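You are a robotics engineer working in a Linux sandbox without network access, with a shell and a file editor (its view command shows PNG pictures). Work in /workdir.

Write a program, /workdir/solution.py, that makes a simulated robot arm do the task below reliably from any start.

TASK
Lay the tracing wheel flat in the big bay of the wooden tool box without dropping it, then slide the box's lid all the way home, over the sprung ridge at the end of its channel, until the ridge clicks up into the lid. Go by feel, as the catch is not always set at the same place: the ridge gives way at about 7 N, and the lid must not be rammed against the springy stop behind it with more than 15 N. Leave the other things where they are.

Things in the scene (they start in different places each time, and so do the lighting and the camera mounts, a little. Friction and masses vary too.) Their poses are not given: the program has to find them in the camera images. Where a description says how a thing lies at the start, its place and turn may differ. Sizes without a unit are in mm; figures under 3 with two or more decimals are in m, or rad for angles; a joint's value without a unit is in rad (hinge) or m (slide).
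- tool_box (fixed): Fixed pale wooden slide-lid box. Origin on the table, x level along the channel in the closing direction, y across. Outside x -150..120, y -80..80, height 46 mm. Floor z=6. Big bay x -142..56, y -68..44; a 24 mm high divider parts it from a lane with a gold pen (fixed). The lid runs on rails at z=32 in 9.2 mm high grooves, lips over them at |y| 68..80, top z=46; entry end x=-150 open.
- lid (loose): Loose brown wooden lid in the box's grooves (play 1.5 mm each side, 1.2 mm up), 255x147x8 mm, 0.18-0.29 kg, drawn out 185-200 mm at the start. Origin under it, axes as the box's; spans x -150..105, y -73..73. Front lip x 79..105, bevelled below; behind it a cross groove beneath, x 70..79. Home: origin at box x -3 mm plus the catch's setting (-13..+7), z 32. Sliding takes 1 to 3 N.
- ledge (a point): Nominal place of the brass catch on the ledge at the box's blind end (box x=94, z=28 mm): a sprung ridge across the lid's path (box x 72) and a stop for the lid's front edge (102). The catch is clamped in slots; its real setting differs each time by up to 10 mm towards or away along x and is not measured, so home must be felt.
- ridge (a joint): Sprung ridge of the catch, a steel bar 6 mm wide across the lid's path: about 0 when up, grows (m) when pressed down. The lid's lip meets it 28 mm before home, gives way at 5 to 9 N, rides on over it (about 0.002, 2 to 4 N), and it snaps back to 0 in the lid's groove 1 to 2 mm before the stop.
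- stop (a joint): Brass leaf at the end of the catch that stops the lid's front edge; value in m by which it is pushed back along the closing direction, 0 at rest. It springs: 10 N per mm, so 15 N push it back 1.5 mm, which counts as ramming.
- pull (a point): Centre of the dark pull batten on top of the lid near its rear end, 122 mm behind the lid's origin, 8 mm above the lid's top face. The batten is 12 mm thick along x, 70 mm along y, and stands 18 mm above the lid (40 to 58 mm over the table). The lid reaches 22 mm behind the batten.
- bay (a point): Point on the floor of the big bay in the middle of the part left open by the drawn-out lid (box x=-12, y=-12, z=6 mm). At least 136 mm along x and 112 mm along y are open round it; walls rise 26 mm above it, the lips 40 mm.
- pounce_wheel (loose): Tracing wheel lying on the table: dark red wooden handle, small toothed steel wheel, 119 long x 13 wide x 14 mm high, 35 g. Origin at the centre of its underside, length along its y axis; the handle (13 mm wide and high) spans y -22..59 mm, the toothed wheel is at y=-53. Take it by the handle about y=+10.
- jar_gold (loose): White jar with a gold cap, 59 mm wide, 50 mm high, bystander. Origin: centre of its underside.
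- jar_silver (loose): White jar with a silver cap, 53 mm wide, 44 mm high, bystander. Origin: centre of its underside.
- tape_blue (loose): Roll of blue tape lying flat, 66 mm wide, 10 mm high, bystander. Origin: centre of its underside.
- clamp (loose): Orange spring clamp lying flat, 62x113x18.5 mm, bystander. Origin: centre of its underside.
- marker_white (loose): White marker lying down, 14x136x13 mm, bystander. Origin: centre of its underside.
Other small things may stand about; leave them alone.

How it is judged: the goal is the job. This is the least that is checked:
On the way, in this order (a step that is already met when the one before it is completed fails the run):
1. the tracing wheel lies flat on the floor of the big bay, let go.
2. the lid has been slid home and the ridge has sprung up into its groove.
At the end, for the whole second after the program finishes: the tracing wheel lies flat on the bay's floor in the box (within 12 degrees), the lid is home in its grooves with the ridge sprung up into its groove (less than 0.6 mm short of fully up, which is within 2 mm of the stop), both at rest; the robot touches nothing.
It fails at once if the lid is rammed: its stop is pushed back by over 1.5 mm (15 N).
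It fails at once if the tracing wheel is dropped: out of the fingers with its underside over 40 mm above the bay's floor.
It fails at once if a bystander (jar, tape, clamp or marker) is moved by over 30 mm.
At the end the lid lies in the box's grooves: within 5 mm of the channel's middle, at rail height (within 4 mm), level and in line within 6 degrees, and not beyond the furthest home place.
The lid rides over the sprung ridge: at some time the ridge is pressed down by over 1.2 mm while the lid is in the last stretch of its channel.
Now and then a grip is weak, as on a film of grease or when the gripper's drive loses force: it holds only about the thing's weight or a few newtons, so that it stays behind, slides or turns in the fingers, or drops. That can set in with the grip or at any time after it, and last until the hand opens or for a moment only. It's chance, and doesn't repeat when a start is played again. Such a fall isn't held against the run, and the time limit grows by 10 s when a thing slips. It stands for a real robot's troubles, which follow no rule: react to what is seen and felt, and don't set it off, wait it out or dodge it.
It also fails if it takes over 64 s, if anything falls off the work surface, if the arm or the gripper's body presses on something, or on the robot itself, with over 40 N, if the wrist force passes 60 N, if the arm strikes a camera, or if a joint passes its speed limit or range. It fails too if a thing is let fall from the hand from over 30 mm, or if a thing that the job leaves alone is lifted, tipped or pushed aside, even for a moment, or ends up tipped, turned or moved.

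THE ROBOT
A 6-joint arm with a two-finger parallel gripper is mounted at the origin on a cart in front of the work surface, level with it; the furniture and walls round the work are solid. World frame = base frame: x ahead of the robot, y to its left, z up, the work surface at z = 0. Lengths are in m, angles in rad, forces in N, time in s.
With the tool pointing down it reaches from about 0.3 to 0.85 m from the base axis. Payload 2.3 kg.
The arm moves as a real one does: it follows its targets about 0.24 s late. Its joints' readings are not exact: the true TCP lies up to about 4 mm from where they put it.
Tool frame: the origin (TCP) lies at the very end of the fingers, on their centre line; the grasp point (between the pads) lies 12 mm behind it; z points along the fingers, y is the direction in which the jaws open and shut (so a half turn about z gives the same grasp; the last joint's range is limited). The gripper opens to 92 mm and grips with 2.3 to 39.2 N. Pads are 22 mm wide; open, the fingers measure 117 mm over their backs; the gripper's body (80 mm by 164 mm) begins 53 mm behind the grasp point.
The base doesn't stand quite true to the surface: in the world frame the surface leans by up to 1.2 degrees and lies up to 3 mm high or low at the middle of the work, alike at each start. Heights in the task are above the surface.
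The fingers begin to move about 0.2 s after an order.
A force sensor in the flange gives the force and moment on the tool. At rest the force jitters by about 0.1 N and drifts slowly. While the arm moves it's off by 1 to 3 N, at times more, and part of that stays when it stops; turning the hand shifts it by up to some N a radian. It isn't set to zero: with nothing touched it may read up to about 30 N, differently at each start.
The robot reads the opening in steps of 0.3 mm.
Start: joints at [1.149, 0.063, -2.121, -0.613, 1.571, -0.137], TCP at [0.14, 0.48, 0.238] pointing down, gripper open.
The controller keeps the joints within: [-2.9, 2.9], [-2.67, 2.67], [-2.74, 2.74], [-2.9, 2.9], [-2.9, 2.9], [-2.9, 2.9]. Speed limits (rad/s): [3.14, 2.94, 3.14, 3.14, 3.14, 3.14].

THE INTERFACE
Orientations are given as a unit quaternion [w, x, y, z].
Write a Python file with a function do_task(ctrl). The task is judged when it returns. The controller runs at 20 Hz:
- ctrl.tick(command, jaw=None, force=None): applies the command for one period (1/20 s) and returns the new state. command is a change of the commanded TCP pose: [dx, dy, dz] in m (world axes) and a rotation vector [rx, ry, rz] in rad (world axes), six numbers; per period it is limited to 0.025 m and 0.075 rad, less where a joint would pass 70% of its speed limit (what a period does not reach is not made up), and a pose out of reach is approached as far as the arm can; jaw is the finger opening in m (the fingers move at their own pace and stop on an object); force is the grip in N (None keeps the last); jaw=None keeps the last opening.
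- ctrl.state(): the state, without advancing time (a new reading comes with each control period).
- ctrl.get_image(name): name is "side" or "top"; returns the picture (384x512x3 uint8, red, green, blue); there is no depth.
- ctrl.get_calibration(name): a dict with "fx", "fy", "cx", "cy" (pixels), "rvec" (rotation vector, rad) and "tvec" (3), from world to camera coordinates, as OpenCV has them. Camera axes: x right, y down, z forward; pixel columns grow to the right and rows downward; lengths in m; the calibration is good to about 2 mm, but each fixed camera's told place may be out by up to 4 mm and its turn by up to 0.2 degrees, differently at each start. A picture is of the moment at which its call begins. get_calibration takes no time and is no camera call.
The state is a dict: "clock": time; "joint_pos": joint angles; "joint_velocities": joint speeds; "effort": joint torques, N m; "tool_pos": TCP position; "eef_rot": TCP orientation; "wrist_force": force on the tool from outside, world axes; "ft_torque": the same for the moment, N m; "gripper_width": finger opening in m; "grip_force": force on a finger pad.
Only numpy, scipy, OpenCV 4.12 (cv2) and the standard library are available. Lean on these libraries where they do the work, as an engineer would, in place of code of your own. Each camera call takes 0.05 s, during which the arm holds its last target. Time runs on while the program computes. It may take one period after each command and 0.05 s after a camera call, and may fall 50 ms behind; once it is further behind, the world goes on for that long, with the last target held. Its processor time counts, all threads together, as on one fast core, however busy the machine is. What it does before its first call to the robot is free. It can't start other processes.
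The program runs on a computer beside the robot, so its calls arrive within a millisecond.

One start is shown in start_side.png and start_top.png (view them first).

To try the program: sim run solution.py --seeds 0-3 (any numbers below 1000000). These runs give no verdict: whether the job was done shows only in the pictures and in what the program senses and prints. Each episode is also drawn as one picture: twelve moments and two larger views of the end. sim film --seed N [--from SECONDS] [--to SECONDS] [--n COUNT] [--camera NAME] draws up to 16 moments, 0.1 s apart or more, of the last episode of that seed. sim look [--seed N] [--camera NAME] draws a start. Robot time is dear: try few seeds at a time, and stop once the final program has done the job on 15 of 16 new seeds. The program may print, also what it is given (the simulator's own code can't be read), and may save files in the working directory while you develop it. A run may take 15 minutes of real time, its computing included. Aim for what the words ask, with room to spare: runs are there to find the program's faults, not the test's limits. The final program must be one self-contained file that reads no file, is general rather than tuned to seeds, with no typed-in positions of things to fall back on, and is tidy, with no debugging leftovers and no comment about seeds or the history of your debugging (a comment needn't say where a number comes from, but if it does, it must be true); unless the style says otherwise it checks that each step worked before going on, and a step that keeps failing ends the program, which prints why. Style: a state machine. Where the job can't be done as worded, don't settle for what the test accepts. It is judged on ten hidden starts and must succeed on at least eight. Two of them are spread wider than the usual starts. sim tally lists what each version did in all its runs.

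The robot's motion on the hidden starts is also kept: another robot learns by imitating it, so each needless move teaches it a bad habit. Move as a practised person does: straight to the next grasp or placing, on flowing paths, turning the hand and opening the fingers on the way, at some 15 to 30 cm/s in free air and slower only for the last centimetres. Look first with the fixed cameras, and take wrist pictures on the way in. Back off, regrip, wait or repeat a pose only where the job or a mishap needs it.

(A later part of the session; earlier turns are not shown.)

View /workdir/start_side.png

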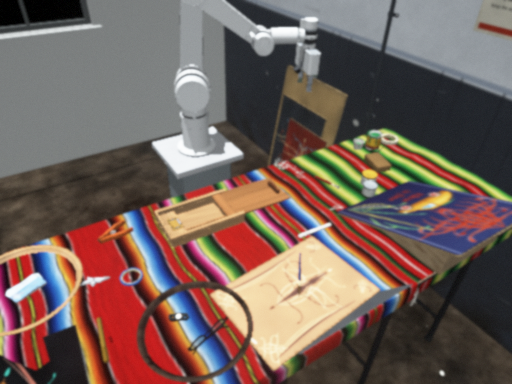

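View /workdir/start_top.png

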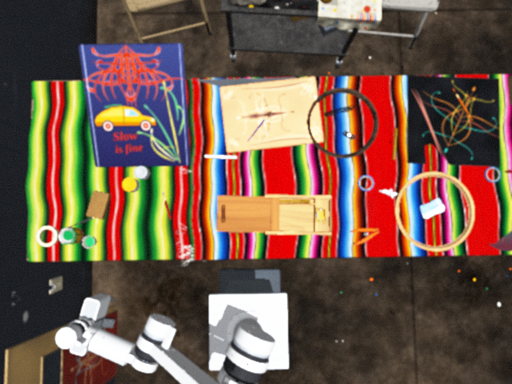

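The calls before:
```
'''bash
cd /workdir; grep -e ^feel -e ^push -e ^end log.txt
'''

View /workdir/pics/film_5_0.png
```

```text
push 21.67 [-198.46   -0.     42.95] [-199.04    0.06   43.  ] [-0.7  -0.57 -1.39] 0.5 0.0
push 21.72 [-197.96   -0.     42.97] [-199.04    0.05   43.05] [-0.61 -0.44 -1.17] 0.5 0.0
push 21.77 [-197.14    0.     43.01] [-199.05    0.06   43.15] [-1.19 -0.4  -0.91] 0.5 0.0
push 21.82 [-196.02    0.     43.06] [-199.04    0.03   43.25] [-1.07 -0.3  -0.88] 0.5 0.0
push 21.87 [-194.61   -0.     43.12] [-198.98   -0.11   43.3 ] [-0.67 -0.45 -0.25] 0.5 0.0
push 21.92 [-192.92    0.     43.2 ] [-198.77   -0.36   43.27] [-0.68 -0.82  0.13] 0.5 0.0
push 21.97 [-190.97    0.     43.29] [-198.11   -0.58   43.19] [-1.06 -1.57 -0.55] 0.5 0.0
push 22.02 [-188.78   -0.     43.39] [-197.02   -0.75   43.07] [-0.79 -0.85 -0.76] 0.5 0.0
push 22.07 [-186.35    0.     43.51] [-195.63   -0.66   43.18] [-0.5  -0.41  0.47] 0.5 0.0
push 22.12 [-183.69   -0.     43.63] [-193.99   -0.48   43.37] [-0.42 -0.5  -0.59] 0.5 0.0
push 22.17 [-180.83   -0.     43.76] [-192.08   -0.33   43.54] [-0.63 -1.13 -0.57] 0.5 0.0
push 22.22 [-177.78    0.     43.9 ] [-189.94   -0.21   43.69] [-0.87 -1.04 -0.47] 0.5 0.0
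push 22.27 [-174.55    0.     44.05] [-187.58   -0.11   43.85] [-0.95 -1.31 -0.01] 0.5 0.0
push 22.32 [-171.16   -0.     44.21] [-185.27   -0.07   44.06] [-2.95 -0.68 -0.05] 0.5 0.7
push 22.37 [-167.61    0.     44.37] [-182.58    0.     44.23] [-3.66 -1.4  -0.26] 0.5 0.7
push 22.42 [-163.92   -0.     44.54] [-179.67    0.06   44.41] [-2.39 -1.27 -0.62] 0.5 0.8
push 22.47 [-160.11   -0.     44.72] [-176.57    0.11   44.59] [-2.49 -1.72 -0.32] 0.5 0.8
push 22.52 [-156.19    0.     44.9 ] [-173.28    0.16   44.77] [-3.62 -1.11  0.45] 0.5 0.8
push 22.57 [-152.17    0.     45.08] [-169.85    0.19   44.94] [-2.   -0.97  0.91] 0.5 0.8
push 22.62 [-148.07   -0.     45.27] [-166.25    0.23   45.13] [-1.94 -2.04  0.61] 0.5 0.8
push 22.67 [-143.9     0.     45.47] [-162.52    0.24   45.29] [-1.95 -0.72  0.32] 0.5 0.8
push 22.72 [-139.68   -0.     45.66] [-158.67    0.24   45.45] [-2.   -0.61  0.06] 0.5 0.8
push 22.77 [-135.42   -0.     45.86] [-154.66    0.24   45.59] [-2.01 -1.38  1.46] 0.5 0.7
push 22.82 [-131.12    0.     46.06] [-150.6     0.21   45.74] [-2.87 -0.94  0.12] 0.5 0.6
push 22.87 [-126.82    0.     46.26] [-146.47    0.2    45.89] [-3.33 -0.33 -0.11] 0.5 0.6
push 22.92 [-122.51   -0.     46.46] [-142.27    0.17   46.04] [-1.41 -1.4   0.78] 0.5 0.5
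push 22.97 [-118.22    0.     46.65] [-138.03    0.15   46.19] [-0.28 -1.84 -0.34] 0.5 0.4
push 23.02 [-113.95    0.     46.85] [-133.76    0.12   46.35] [-1.61 -1.94 -0.49] 0.5 0.3
push 23.07 [-109.73   -0.     47.05] [-129.49    0.1    46.51] [-0.88 -1.53  0.58] 0.5 0.3
push 23.12 [-105.56    0.     47.24] [-125.23    0.1    46.72] [-1.61 -1.71 -0.41] 0.5 0.3
push 23.17 [-101.46    0.     47.43] [-120.98    0.15   46.96] [-1.87 -1.89 -0.81] 0.5 0.3
push 23.22 [-97.44  -0.    47.61] [-116.78    0.2    47.2 ] [-1.33 -1.22  0.5 ] 0.5 0.3
push 23.27 [-93.52   0.    47.8 ] [-112.61    0.26   47.45] [-0.82 -1.63 -0.46] 0.5 0.3
push 23.32 [-89.71   0.    47.97] [-108.46    0.26   47.65] [-1.2  -0.63 -0.8 ] 0.5 0.2
push 23.37 [-86.02  -0.    48.14] [-104.36    0.2    47.79] [-1.69 -0.94 -0.04] 0.5 0.2
push 23.42 [-82.48   0.    48.31] [-100.34    0.17   47.96] [-1.58 -0.86 -0.2 ] 0.5 0.2
push 23.47 [-79.08   0.    48.46] [-96.41   0.16  48.14] [-0.25 -1.06 -0.57] 0.5 0.2
push 23.52 [-75.85  -0.    48.61] [-92.6    0.17  48.32] [-1.75 -1.17 -0.67] 0.5 0.2
push 23.57 [-72.8    0.    48.75] [-88.89   0.18  48.5 ] [-0.62 -0.06 -1.08] 0.5 0.2
push 23.62 [-69.94   0.    48.89] [-85.31   0.2   48.69] [-0.8  -1.23 -1.19] 0.5 0.2
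push 23.67 [-67.29  -0.    49.01] [-81.88   0.2   48.86] [-0.94 -2.49 -0.72] 0.5 0.2
push 23.72 [-64.85   0.    49.12] [-78.6    0.21  49.02] [-0.84 -1.27 -0.15] 0.5 0.2
push 23.77 [-62.66   0.    49.22] [-75.49   0.2   49.17] [-1.63 -1.41 -0.17] 0.5 0.2
push 23.82 [-60.71   0.    49.31] [-72.56   0.19  49.31] [-1.08 -0.05 -0.84] 0.5 0.2
push 23.87 [-59.02   0.    49.39] [-69.84   0.19  49.43] [-0.81 -1.42 -0.48] 0.5 0.2
push 23.92 [-57.61   0.    49.46] [-67.33   0.19  49.56] [-0.87 -0.66 -1.11] 0.5 0.2
push 23.97 [-56.49   0.    49.51] [-65.05   0.18  49.66] [-0.72 -1.21 -1.45] 0.5 0.2
push 24.02 [-55.67   0.    49.55] [-63.03   0.17  49.76] [-1.23 -0.95 -1.24] 0.5 0.2
push 24.07 [-55.17   0.    49.57] [-61.24   0.17  49.85] [-1.1  -1.08 -1.63] 0.5 0.2
push 24.12 [-55.     0.    49.58] [-59.71   0.15  49.91] [-1.53 -0.75 -0.22] 0.5 0.2
feel 24.17 [-54.5   -0.    49.58] [-58.47   0.15  49.97] [-0.96 -0.9  -0.26] 0.5 0.2
feel 24.22 [-54.    -0.    49.58] [-57.52   0.14  50.02] [-1.19 -0.26  0.02] 0.5 0.2
feel 24.27 [-53.5   -0.    49.58] [-56.78   0.14  50.05] [-0.95 -0.41 -0.4 ] 0.5 0.2
feel 24.32 [-53.    -0.    49.58] [-56.15   0.15  50.08] [-0.57 -1.04 -0.24] 0.5 0.2
feel 24.37 [-52.5   -0.    49.58] [-55.57   0.15  50.09] [-0.7  -0.58 -0.06] 0.5 0.2
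feel 24.42 [-52.    -0.    49.58] [-55.01   0.15  50.1 ] [-0.51 -0.88  0.13] 0.5 0.2
feel 24.47 [-51.5   -0.    49.58] [-54.47   0.14  50.1 ] [-0.54 -1.55 -0.26] 0.5 0.3
feel 24.52 [-51.    -0.    49.58] [-53.93   0.13  50.1 ] [-0.91 -1.56 -0.24] 0.5 0.3
feel 24.57 [-50.5   -0.    49.58] [-53.4    0.12  50.1 ] [-1.91 -1.1  -0.04] 0.5 0.3
feel 24.62 [-50.    -0.    49.58] [-52.88   0.12  50.11] [-1.93 -0.97 -0.27] 0.5 0.3
feel 24.67 [-49.5   -0.    49.58] [-52.35   0.12  50.11] [-1.57 -1.86 -0.26] 0.5 0.3
feel 24.72 [-49.    -0.    49.58] [-51.82   0.12  50.11] [-0.99 -2.16 -0.51] 0.5 0.3
feel 24.77 [-48.5   -0.    49.58] [-51.32   0.13  50.12] [-1.14 -1.98 -0.63] 0.5 0.3
feel 24.82 [-48.    -0.    49.58] [-50.8    0.12  50.12] [-1.32 -1.62 -0.67] 0.5 0.3
feel 24.87 [-47.5   -0.    49.58] [-50.29   0.13  50.12] [-1.15 -1.4  -0.65] 0.5 0.3
feel 24.92 [-47.    -0.    49.58] [-49.78   0.13  50.13] [-1.08 -1.35 -0.48] 0.5 0.3
feel 24.97 [-46.5   -0.    49.58] [-49.28   0.14  50.13] [-1.16 -1.27 -0.33] 0.5 0.3
feel 25.02 [-46.    -0.    49.58] [-48.78   0.13  50.13] [-0.77 -0.72 -0.46] 0.5 0.3
feel 25.07 [-45.5   -0.    49.58] [-48.28   0.14  50.14] [-1.14 -0.69 -0.61] 0.5 0.3
feel 25.12 [-45.    -0.    49.58] [-47.77   0.14  50.13] [-0.95 -0.86 -0.65] 0.5 0.3
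feel 25.17 [-44.5   -0.    49.58] [-47.27   0.14  50.14] [-1.2  -0.83 -0.67] 0.5 0.3
feel 25.22 [-44.    -0.    49.58] [-46.76   0.15  50.14] [-1.01 -0.99 -0.27] 0.5 0.3
feel 25.27 [-43.5   -0.    49.58] [-46.28   0.15  50.15] [-0.48 -0.88 -0.61] 0.5 0.3
feel 25.32 [-43.    -0.    49.58] [-45.77   0.14  50.14] [-1.28 -1.28 -0.08] 0.5 0.3
feel 25.37 [-42.5   -0.    49.58] [-45.27   0.15  50.15] [-1.17 -0.98  0.01] 0.5 0.3
feel 25.42 [-42.    -0.    49.58] [-44.76   0.15  50.15] [-1.53 -0.38  0.06] 0.5 0.3
feel 25.47 [-41.5   -0.    49.58] [-44.27   0.15  50.15] [-1.32 -0.65 -0.07] 0.5 0.3
feel 25.52 [-41.    -0.    49.58] [-43.76   0.14  50.14] [-1.02 -0.98  0.06] 0.5 0.3
feel 25.57 [-40.5   -0.    49.58] [-43.27   0.14  50.14] [-0.68 -0.75 -0.23] 0.5 0.3
feel 25.62 [-40.    -0.    49.58] [-42.76   0.14  50.14] [-0.98 -0.52  0.1 ] 0.5 0.3
feel 25.67 [-39.5   -0.    49.58] [-42.26   0.14  50.14] [-1.07 -0.93  0.38] 0.5 0.3
feel 25.72 [-39.    -0.    49.58] [-41.77   0.13  50.13] [-1.35 -1.64  0.75] 0.5 0.3
feel 25.77 [-38.5   -0.    49.58] [-41.27   0.13  50.13] [-1.26 -0.99  1.16] 0.5 0.3
feel 25.82 [-38.    -0.    49.58] [-40.77   0.13  50.13] [-0.98 -1.41  0.45] 0.5 0.3
feel 25.87 [-37.5   -0.    49.58] [-40.27   0.12  50.12] [-1.24 -1.21  0.23] 0.5 0.3
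feel 25.92 [-37.    -0.    49.58] [-39.77   0.12  50.12] [-1.38 -0.91  0.  ] 0.5 0.3
feel 25.97 [-36.5   -0.    49.58] [-39.26   0.12  50.12] [-0.77 -0.91  0.85] 0.5 0.3
feel 26.02 [-36.    -0.    49.58] [-38.76   0.12  50.12] [-1.26 -1.03  0.96] 0.5 0.3
feel 26.07 [-35.5   -0.    49.58] [-38.26   0.12  50.12] [-1.12 -0.91  1.13] 0.5 0.3
feel 26.12 [-35.    -0.    49.58] [-37.76   0.11  50.11] [-0.83 -0.61  0.52] 0.5 0.3
feel 26.17 [-34.5   -0.    49.58] [-37.26   0.12  50.12] [-0.87 -0.88 -0.17] 0.5 0.3
feel 26.22 [-34.    -0.    49.58] [-36.77   0.11  50.11] [-0.87 -1.41 -0.64] 0.5 0.3
feel 26.27 [-33.5   -0.    49.58] [-36.27   0.11  50.11] [-0.85 -1.18 -0.56] 0.5 0.3
feel 26.32 [-33.    -0.    49.58] [-35.76   0.12  50.12] [-0.64 -1.22 -0.48] 0.5 0.3
feel 26.37 [-32.5   -0.    49.58] [-35.26   0.11  50.11] [-0.34 -1.06 -0.31] 0.5 0.3
feel 26.42 [-32.    -0.    49.58] [-34.76   0.11  50.11] [-0.42 -1.24 -0.11] 0.5 0.3
feel 26.47 [-31.5   -0.    49.58] [-34.26   0.12  50.11] [-0.61 -0.68 -0.02] 0.5 0.3
feel 26.52 [-31.    -0.    49.58] [-33.76   0.12  50.12] [-1.18 -1.41  0.08] 0.5 0.3
feel 26.57 [-30.5   -0.    49.58] [-33.26   0.11  50.11] [-0.66 -1.15 -0.11] 0.5 0.3
feel 26.62 [-30.    -0.    49.58] [-32.76   0.12  50.12] [-0.7  -1.43 -0.55] 0.5 0.3
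feel 26.67 [-29.5   -0.    49.58] [-32.26   0.12  50.11] [-1.21 -1.15 -0.29] 0.5 0.3
feel 26.72 [-29.    -0.    49.58] [-31.76   0.11  50.12] [-0.88 -1.19 -0.4 ] 0.5 0.3
feel 26.77 [-28.5   -0.    49.58] [-31.41   0.11  50.12] [-1.31 -0.63 -0.5 ] 0.5 0.7
feel 26.82 [-28.    -0.    49.58] [-30.94   0.1   50.11] [-1.29 -0.87 -0.  ] 0.5 0.7
feel 26.87 [-27.5   -0.    49.58] [-30.45   0.1   50.11] [-1.26 -1.61 -0.42] 0.5 0.7
feel 26.92 [-27.    -0.    49.58] [-29.95   0.1   50.11] [-1.64 -1.03 -0.56] 0.5 0.7
feel 26.97 [-26.5   -0.    49.58] [-29.46   0.08  50.1 ] [-2.19 -1.35 -0.15] 0.5 1.0
feel 27.02 [-26.    -0.    49.58] [-29.18   0.08  50.11] [-4.07 -0.68  0.03] 0.5 1.8
feel 27.07 [-25.5   -0.    49.58] [-28.78   0.08  50.11] [-4.48 -0.46 -0.68] 0.5 1.9
feel 27.12 [-25.    -0.    49.58] [-28.32   0.08  50.12] [-4.96 -0.46 -0.87] 0.5 2.0
feel 27.17 [-24.5   -0.    49.58] [-27.84   0.09  50.13] [-5.15 -0.81 -0.15] 0.5 2.2
feel 27.22 [-24.    -0.    49.58] [-27.33   0.09  50.14] [-5.71 -1.   -0.28] 0.5 2.3
feel 27.27 [-23.5   -0.    49.58] [-26.83   0.1   50.14] [-5.85 -0.41 -0.28] 0.5 2.5
feel 27.32 [-23.    -0.    49.58] [-26.31   0.11  50.15] [-5.9  -0.43 -0.72] 0.5 2.5
feel 27.37 [-22.5   -0.    49.58] [-25.65   0.12  50.15] [-4.58 -0.69 -0.35] 0.5 2.2
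feel 27.42 [-22.    -0.    49.58] [-24.85   0.14  50.15] [-3.99 -0.7   0.74] 0.5 1.6
feel 27.47 [-21.5   -0.    49.58] [-24.09   0.16  50.15] [-3.27 -1.38  0.98] 0.5 1.2
feel 27.52 [-21.    -0.    49.58] [-23.5    0.18  50.16] [-3.71 -0.84  0.94] 0.5 1.2
feel 27.57 [-20.5   -0.    49.58] [-22.97   0.19  50.16] [-3.26 -1.11  0.95] 0.5 1.2
feel 27.62 [-20.    -0.    49.58] [-22.47   0.2   50.17] [-3.62 -1.44  0.64] 0.5 1.2
feel 27.67 [-19.5   -0.    49.58] [-22.     0.2   50.17] [-3.17 -1.5   0.38] 0.5 1.3
feel 27.72 [-19.    -0.    49.58] [-21.53   0.2   50.18] [-3.31 -1.11  0.25] 0.5 1.3
feel 27.77 [-18.5   -0.    49.58] [-21.05   0.2   50.18] [-2.99 -1.19  0.68] 0.5 1.3
feel 27.82 [-18.    -0.    49.58] [-20.58   0.2   50.19] [-2.97 -1.28  0.8 ] 0.5 1.3
feel 27.87 [-17.75  -0.    49.58] [-20.09   0.2   50.19] [-2.93 -1.4   0.94] 0.5 1.3
feel 27.92 [-17.5   -0.    49.58] [-19.63   0.2   50.19] [-3.09 -1.14  0.99] 0.5 1.3
feel 27.97 [-17.25  -0.    49.58] [-19.21   0.18  50.17] [-2.51 -1.67  0.81] 0.5 1.3
feel 28.02 [-17.    -0.    49.58] [-18.82   0.17  50.16] [-3.22 -1.35  0.91] 0.5 1.3
feel 28.07 [-16.75  -0.    49.58] [-18.48   0.15  50.15] [-2.98 -0.88  1.02] 0.5 1.3
feel 28.12 [-16.5   -0.    49.58] [-18.18   0.14  50.14] [-3.16 -1.38  1.19] 0.5 1.2
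feel 28.17 [-16.25  -0.    49.58] [-17.9    0.13  50.13] [-3.62 -0.97  0.88] 0.5 1.2
feel 28.22 [-16.    -0.    49.58] [-17.64   0.13  50.12] [-3.21 -1.58  0.7 ] 0.5 1.2
feel 28.27 [-15.75  -0.    49.58] [-17.38   0.12  50.12] [-3.08 -1.46  0.44] 0.5 1.2
feel 28.32 [-15.5   -0.    49.58] [-17.13   0.12  50.12] [-3.29 -1.3   0.83] 0.5 1.2
feel 28.37 [-15.25  -0.    49.58] [-16.87   0.12  50.12] [-3.09 -1.01  1.27] 0.5 1.2
feel 28.42 [-15.    -0.    49.58] [-16.62   0.12  50.12] [-3.19 -1.16  1.36] 0.5 1.2
feel 28.47 [-14.75  -0.    49.58] [-16.37   0.12  50.12] [-3.2  -0.64  0.78] 0.5 1.2
feel 28.52 [-14.5   -0.    49.58] [-16.12   0.11  50.12] [-2.56 -0.68  0.94] 0.5 1.2
feel 28.57 [-14.25  -0.    49.58] [-15.86   0.11  50.11] [-2.67 -0.35  0.75] 0.5 1.2
feel 28.62 [-14.    -0.    49.58] [-15.61   0.11  50.11] [-3.27 -0.44  0.67] 0.5 1.2
feel 28.67 [-13.75  -0.    49.58] [-15.35   0.11  50.11] [-3.53 -0.17  0.65] 0.5 1.2
feel 28.72 [-13.5   -0.    49.58] [-15.11   0.11  50.11] [-3.78 -0.17  0.86] 0.5 1.2
feel 28.77 [-13.25  -0.    49.58] [-14.85   0.11  50.11] [-3.47 -0.62  0.98] 0.5 1.2
feel 28.82 [-13.    -0.    49.58] [-14.6    0.11  50.11] [-3.52 -0.94  0.47] 0.5 1.2
feel 28.87 [-12.75  -0.    49.58] [-14.36   0.12  50.12] [-3.74 -1.27  0.95] 0.5 1.2
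feel 28.92 [-12.5    0.    49.58] [-14.1    0.11  50.11] [-3.16 -1.02  0.8 ] 0.5 1.2
feel 28.97 [-12.25   0.    49.58] [-13.87   0.11  50.11] [-3.35 -0.76  1.26] 0.5 1.2
feel 29.02 [-12.     0.    49.58] [-13.62   0.11  50.11] [-3.37 -0.76  1.41] 0.5 1.2
feel 29.07 [-11.75   0.    49.58] [-13.38   0.11  50.12] [-2.82 -0.76  1.03] 0.5 1.2
feel 29.12 [-11.5    0.    49.58] [-13.13   0.11  50.11] [-2.78 -0.67  1.04] 0.5 1.2
feel 29.17 [-11.25   0.    49.58] [-12.87   0.11  50.11] [-2.38 -0.74  0.8 ] 0.5 1.2
feel 29.22 [-11.     0.    49.58] [-12.62   0.11  50.11] [-2.54 -0.78  0.4 ] 0.5 1.2
feel 29.27 [-10.75   0.    49.58] [-12.38   0.11  50.11] [-2.68 -0.74  0.8 ] 0.5 1.2
feel 29.32 [-10.5    0.    49.58] [-12.12   0.11  50.11] [-2.8  -0.91  0.98] 0.5 1.2
feel 29.37 [-10.25   0.    49.58] [-11.88   0.11  50.11] [-2.79 -0.84  1.04] 0.5 1.2
feel 29.42 [-10.     0.    49.58] [-11.62   0.11  50.11] [-2.77 -0.71  0.89] 0.5 1.2
feel 29.47 [-9.75  0.   49.58] [-11.37   0.11  50.11] [-3.07 -0.71  0.67] 0.5 1.2
feel 29.52 [-9.5   0.   49.58] [-11.12   0.11  50.11] [-3.18 -1.3   0.72] 0.5 1.2
feel 29.57 [-9.25  0.   49.58] [-10.87   0.11  50.12] [-2.87 -1.36  0.85] 0.5 1.2
feel 29.62 [-9.    0.   49.58] [-10.62   0.12  50.12] [-3.2  -1.49  0.18] 0.5 1.2
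feel 29.67 [-8.75  0.   49.58] [-10.37   0.11  50.12] [-2.96 -0.83 -0.02] 0.5 1.2
feel 29.72 [-8.5   0.   49.58] [-10.12   0.11  50.12] [-3.02 -0.73  0.07] 0.5 1.2
feel 29.77 [-8.25  0.   49.58] [-9.87  0.1  50.11] [-3.38 -0.88  0.43] 0.5 1.2
feel 29.82 [-8.    0.   49.58] [-9.63  0.11 50.11] [-3.94 -1.32  0.67] 0.5 1.2
feel 29.87 [-7.75  0.   49.58] [-9.37  0.11 50.11] [-3.33 -1.19  0.83] 0.5 1.2
feel 29.92 [-7.5   0.   49.58] [-9.13  0.11 50.11] [-3.7  -1.24  0.6 ] 0.5 1.2
feel 29.97 [-7.25  0.   49.58] [-8.87  0.1  50.11] [-3.65 -1.13  0.96] 0.5 1.2
feel 30.02 [-7.    0.   49.58] [-8.62  0.11 50.11] [-3.29 -0.98  0.64] 0.5 1.2
feel 30.07 [-6.75  0.   49.58] [-8.37  0.1  50.11] [-2.75 -0.64  0.83] 0.5 1.2
feel 30.12 [-6.5   0.   49.58] [-8.12  0.1  50.11] [-2.94 -0.9   1.09] 0.5 1.2
feel 30.17 [-6.25  0.   49.58] [-7.88  0.1  50.11] [-3.15 -0.39  1.04] 0.5 1.2
feel 30.22 [-6.    0.   49.58] [-7.62  0.11 50.12] [-2.98 -0.82  1.12] 0.5 1.2
feel 30.27 [-5.75  0.   49.58] [-7.37  0.1  50.11] [-3.38 -0.71  1.16] 0.5 1.2
feel 30.32 [-5.5   0.   49.58] [-7.13  0.11 50.11] [-3.07 -0.73  1.07] 0.5 1.2
feel 30.37 [-5.25  0.   49.58] [-6.87  0.11 50.12] [-3.14 -0.49  0.77] 0.5 1.2
feel 30.42 [-5.    0.   49.58] [-6.62  0.11 50.11] [-3.01 -0.18  0.77] 0.5 1.2
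feel 30.47 [-4.75  0.   49.58] [-6.37  0.11 50.11] [-3.07 -0.11  0.74] 0.5 1.2
feel 30.52 [-4.5   0.   49.58] [-6.13  0.1  50.11] [-2.72 -0.26  0.94] 0.5 1.1
feel 30.57 [-4.25  0.   49.58] [-5.85  0.09 50.09] [-2.06 -0.54  0.72] 0.5 1.0
feel 30.62 [-4.    0.   49.58] [-5.56  0.07 50.07] [-2.08 -0.52  0.73] 0.5 0.8
feel 30.67 [-3.75  0.   49.58] [-5.28  0.04 50.05] [-1.75 -0.78  0.63] 0.5 0.6
feel 30.72 [-3.5   0.   49.58] [-4.92  0.   50.01] [-1.3  -1.25  0.16] 0.5 0.2
feel 30.77 [-3.25  0.   49.58] [-4.54 -0.04 49.96] [-0.69 -1.34  0.22] 0.5 0.0
feel 30.82 [-3.    0.   49.58] [-4.27 -0.07 49.94] [-0.58 -0.83  0.38] 0.5 0.0
feel 30.87 [-2.75  0.   49.58] [-4.02 -0.07 49.93] [-0.56 -0.9   0.57] 0.5 0.0
feel 30.92 [-2.5   0.   49.58] [-3.8  -0.01 49.98] [-0.23 -1.    0.39] 0.5 0.0
feel 30.97 [-2.25  0.   49.58] [-3.58  0.02 50.  ] [-0.44 -1.23 -0.02] 0.5 0.0
feel 31.02 [-2.    0.   49.58] [-3.36  0.04 50.02] [-0.4  -0.85  0.01] 0.5 0.0
feel 31.07 [-1.75  0.   49.58] [-3.13  0.07 50.06] [-0.18 -0.9  -0.03] 0.5 0.0
feel 31.12 [-1.5   0.   49.58] [-2.93  0.09 50.1 ] [-0.18 -0.9  -0.28] 0.5 0.0
feel 31.17 [-1.25  0.   49.58] [-2.72  0.1  50.12] [-0.51 -0.71 -0.  ] 0.5 0.0
feel 31.22 [-1.    0.   49.58] [-2.5   0.1  50.12] [-0.46 -0.47 -0.16] 0.5 0.0
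feel 31.27 [-0.75  0.   49.58] [-2.28  0.1  50.12] [-0.64 -0.24 -0.82] 0.5 0.0
feel 31.32 [-0.5   0.   49.58] [-2.05  0.11 50.12] [-0.65 -0.31 -0.54] 0.5 0.0
feel 31.37 [-0.25  0.   49.58] [-1.91  0.11 50.12] [-0.98 -0.7  -0.25] 0.5 0.3
feel 31.42 [-0.    0.   49.58] [-1.7   0.1  50.11] [-1.11 -0.45 -0.41] 0.5 0.3
feel 31.47 [ 0.25  0.   49.58] [-1.49  0.1  50.12] [-1.93 -1.11 -0.15] 0.5 0.6
feel 31.52 [ 0.5   0.   49.58] [-1.39  0.12 50.13] [-2.52 -0.87 -0.04] 0.5 1.0
feel 31.57 [ 0.75  0.   49.58] [-1.28  0.11 50.13] [-3.31 -0.85  0.12] 0.5 1.4
feel 31.62 [ 1.    0.   49.58] [-1.16  0.11 50.13] [-3.98 -0.95  0.12] 0.5 1.9
feel 31.67 [ 1.25  0.   49.58] [-1.05  0.11 50.14] [-5.23 -0.79  0.1 ] 0.5 2.4
feel 31.72 [ 1.5   0.   49.58] [-0.94  0.11 50.14] [-6.58 -0.77  0.07] 0.5 2.9
feel 31.77 [ 1.75  0.   49.58] [-0.84  0.11 50.15] [-7.42 -0.8   0.14] 0.5 3.3
feel 31.82 [ 2.    0.   49.58] [-0.76  0.11 50.15] [-7.84 -0.57  0.59] 0.5 3.6
feel 31.87 [ 2.25  0.   49.58] [-0.68  0.1  50.15] [-8.51 -0.61  0.3 ] 0.5 4.0
feel 31.92 [ 2.5   0.   49.58] [-0.61  0.1  50.16] [-9.27 -0.57  0.39] 0.5 4.3
feel 31.97 [ 2.75  0.   49.58] [-0.53  0.11 50.16] [-9.69 -0.57  0.34] 0.5 4.6
feel 32.02 [ 3.    0.   49.58] [-0.45  0.1  50.17] [-10.72  -0.46   0.79] 0.5 5.0
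feel 32.07 [ 3.25  0.   49.58] [-0.37  0.1  50.17] [-11.4   -0.52   0.57] 0.5 5.3
end 32.12 [ 3.25  0.   49.58] [-0.29  0.1  50.18] [-12.    -0.64   0.6 ] 0.5 5.7
end 32.17 [ 3.25  0.   49.58] [-0.22  0.1  50.18] [-12.54  -0.71   1.  ] 0.5 6.0
end 32.22 [ 3.25  0.   49.58] [-0.16  0.09 50.18] [-13.06  -0.58   0.68] 0.5 6.2
end 32.27 [ 3.25  0.   49.58] [-0.12  0.09 50.19] [-13.29  -0.82   0.88] 0.5 6.4
end 32.32 [ 3.25  0.   49.58] [-0.09  0.09 50.19] [-13.7   -0.58   0.71] 0.5 6.5
end 32.37 [ 3.25  0.   49.58] [-0.08  0.09 50.2 ] [-13.93  -1.01   0.92] 0.5 6.6
end 32.42 [ 3.25  0.   49.58] [-0.07  0.08 50.19] [-14.05  -0.85   0.76] 0.5 6.6
end 32.47 [ 3.25  0.   49.58] [-0.06  0.08 50.19] [-13.88  -0.78   0.84] 0.5 6.7
end 32.52 [ 2.91  0.   49.58] [-0.06  0.08 50.19] [-14.18  -0.81   0.62] 0.5 6.7
end 32.57 [ 2.    0.   49.58] [-0.06  0.08 50.18] [-14.15  -0.89   0.85] 0.5 6.7
end 32.62 [ 0.72  0.   49.58] [-0.06  0.08 50.19] [-13.89  -0.63   0.67] 0.5 6.7
end 32.67 [-0.75  0.   49.58] [-0.06  0.08 50.19] [-14.09  -0.6    0.64] 0.5 6.7
end 32.72 [-2.22  0.   49.58] [-0.08  0.08 50.19] [-12.62  -0.45   0.68] 0.5 5.9
end 32.77 [-3.5   0.   49.58] [-0.28  0.03 50.19] [-10.49  -0.43   0.77] 0.5 4.9
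end 32.82 [-4.41  0.   49.58] [-0.6  -0.06 50.18] [-7.58 -1.08  0.33] 0.5 3.6
end 32.87 [-4.75  0.   49.58] [-0.99 -0.18 50.17] [-4.49 -1.15 -0.76] 0.5 2.1
end 32.92 [-4.75  0.   50.76] [-1.37 -0.29 50.17] [-1.48 -1.34 -0.59] 0.5 0.7
end 32.97 [-4.75  0.   54.02] [-1.81 -0.38 50.17] [ 0.17 -1.31 -0.1 ] 0.5 0.0
end 33.02 [-4.75  0.   58.95] [-2.5  -0.52 50.17] [-0.27 -1.35 -0.09] 0.5 0.0
end 33.07 [-4.75  0.   65.13] [-3.11 -0.85 50.39] [-0.32 -1.04  0.03] 0.5 0.0
end 33.12 [-4.75  0.   72.15] [-3.61 -1.16 51.52] [-0.98 -0.68 -0.45] 0.5 0.0
end 33.17 [-4.75  0.   79.58] [-3.98 -1.28 54.08] [-0.82 -0.04 -0.73] 0.5 0.0
end 33.22 [-4.75  0.   87.01] [-4.25 -1.16 58.22] [-0.98  0.3  -1.24] 0.5 0.0
end 33.27 [-4.75  0.   94.02] [-4.42 -0.84 63.68] [-1.42  0.74 -0.54] 0.5 0.0
end 33.32 [ -4.75   0.   100.2 ] [-4.49 -0.46 70.02] [-0.48 -0.07 -0.45] 0.5 0.0
end 33.37 [ -4.75   0.   105.13] [-4.54 -0.06 76.89] [ 0.65 -0.85  0.08] 0.5 0.0
end 33.42 [ -4.75   0.   108.4 ] [-4.57  0.37 83.96] [ 0.31 -1.43 -0.4 ] 0.5 0.0
end 33.47 [ -4.75   0.   109.58] [-4.59  0.81 90.84] [-0.8  -1.91 -0.1 ] 0.5 0.0
end 33.52 [ -4.75   0.   109.58] [-4.6   1.24 97.16] [-0.  -1.7 -0. ] 0.5 0.0
end 33.57 [ -4.75   0.   109.58] [ -4.61   1.64 102.49] [ 0.27 -0.34  0.05] 0.5 0.0
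end 33.62 [ -4.75   0.   109.58] [ -4.62   1.88 106.43] [-1.25 -0.39 -0.69] 0.5 0.0
end 33.67 [ -4.75   0.   109.58] [ -4.68   1.78 108.68] [ 0.1  -0.37  0.25] 0.5 0.0
end 33.72 [ -4.75   0.   109.58] [ -4.79   1.32 109.42] [-0.55 -0.63 -0.55] 0.5 0.0
end 33.77 [ -4.75   0.   109.58] [ -4.87   0.67 109.24] [-0.37 -0.19 -0.61] 0.5 0.0
end 33.82 [ -4.75   0.   109.58] [ -4.95   0.07 108.75] [-0.28  0.06  0.26] 0.5 0.0
end 33.87 [ -4.75   0.   109.58] [ -5.01  -0.34 108.38] [ 0.06 -0.97  0.39] 0.5 0.0
```

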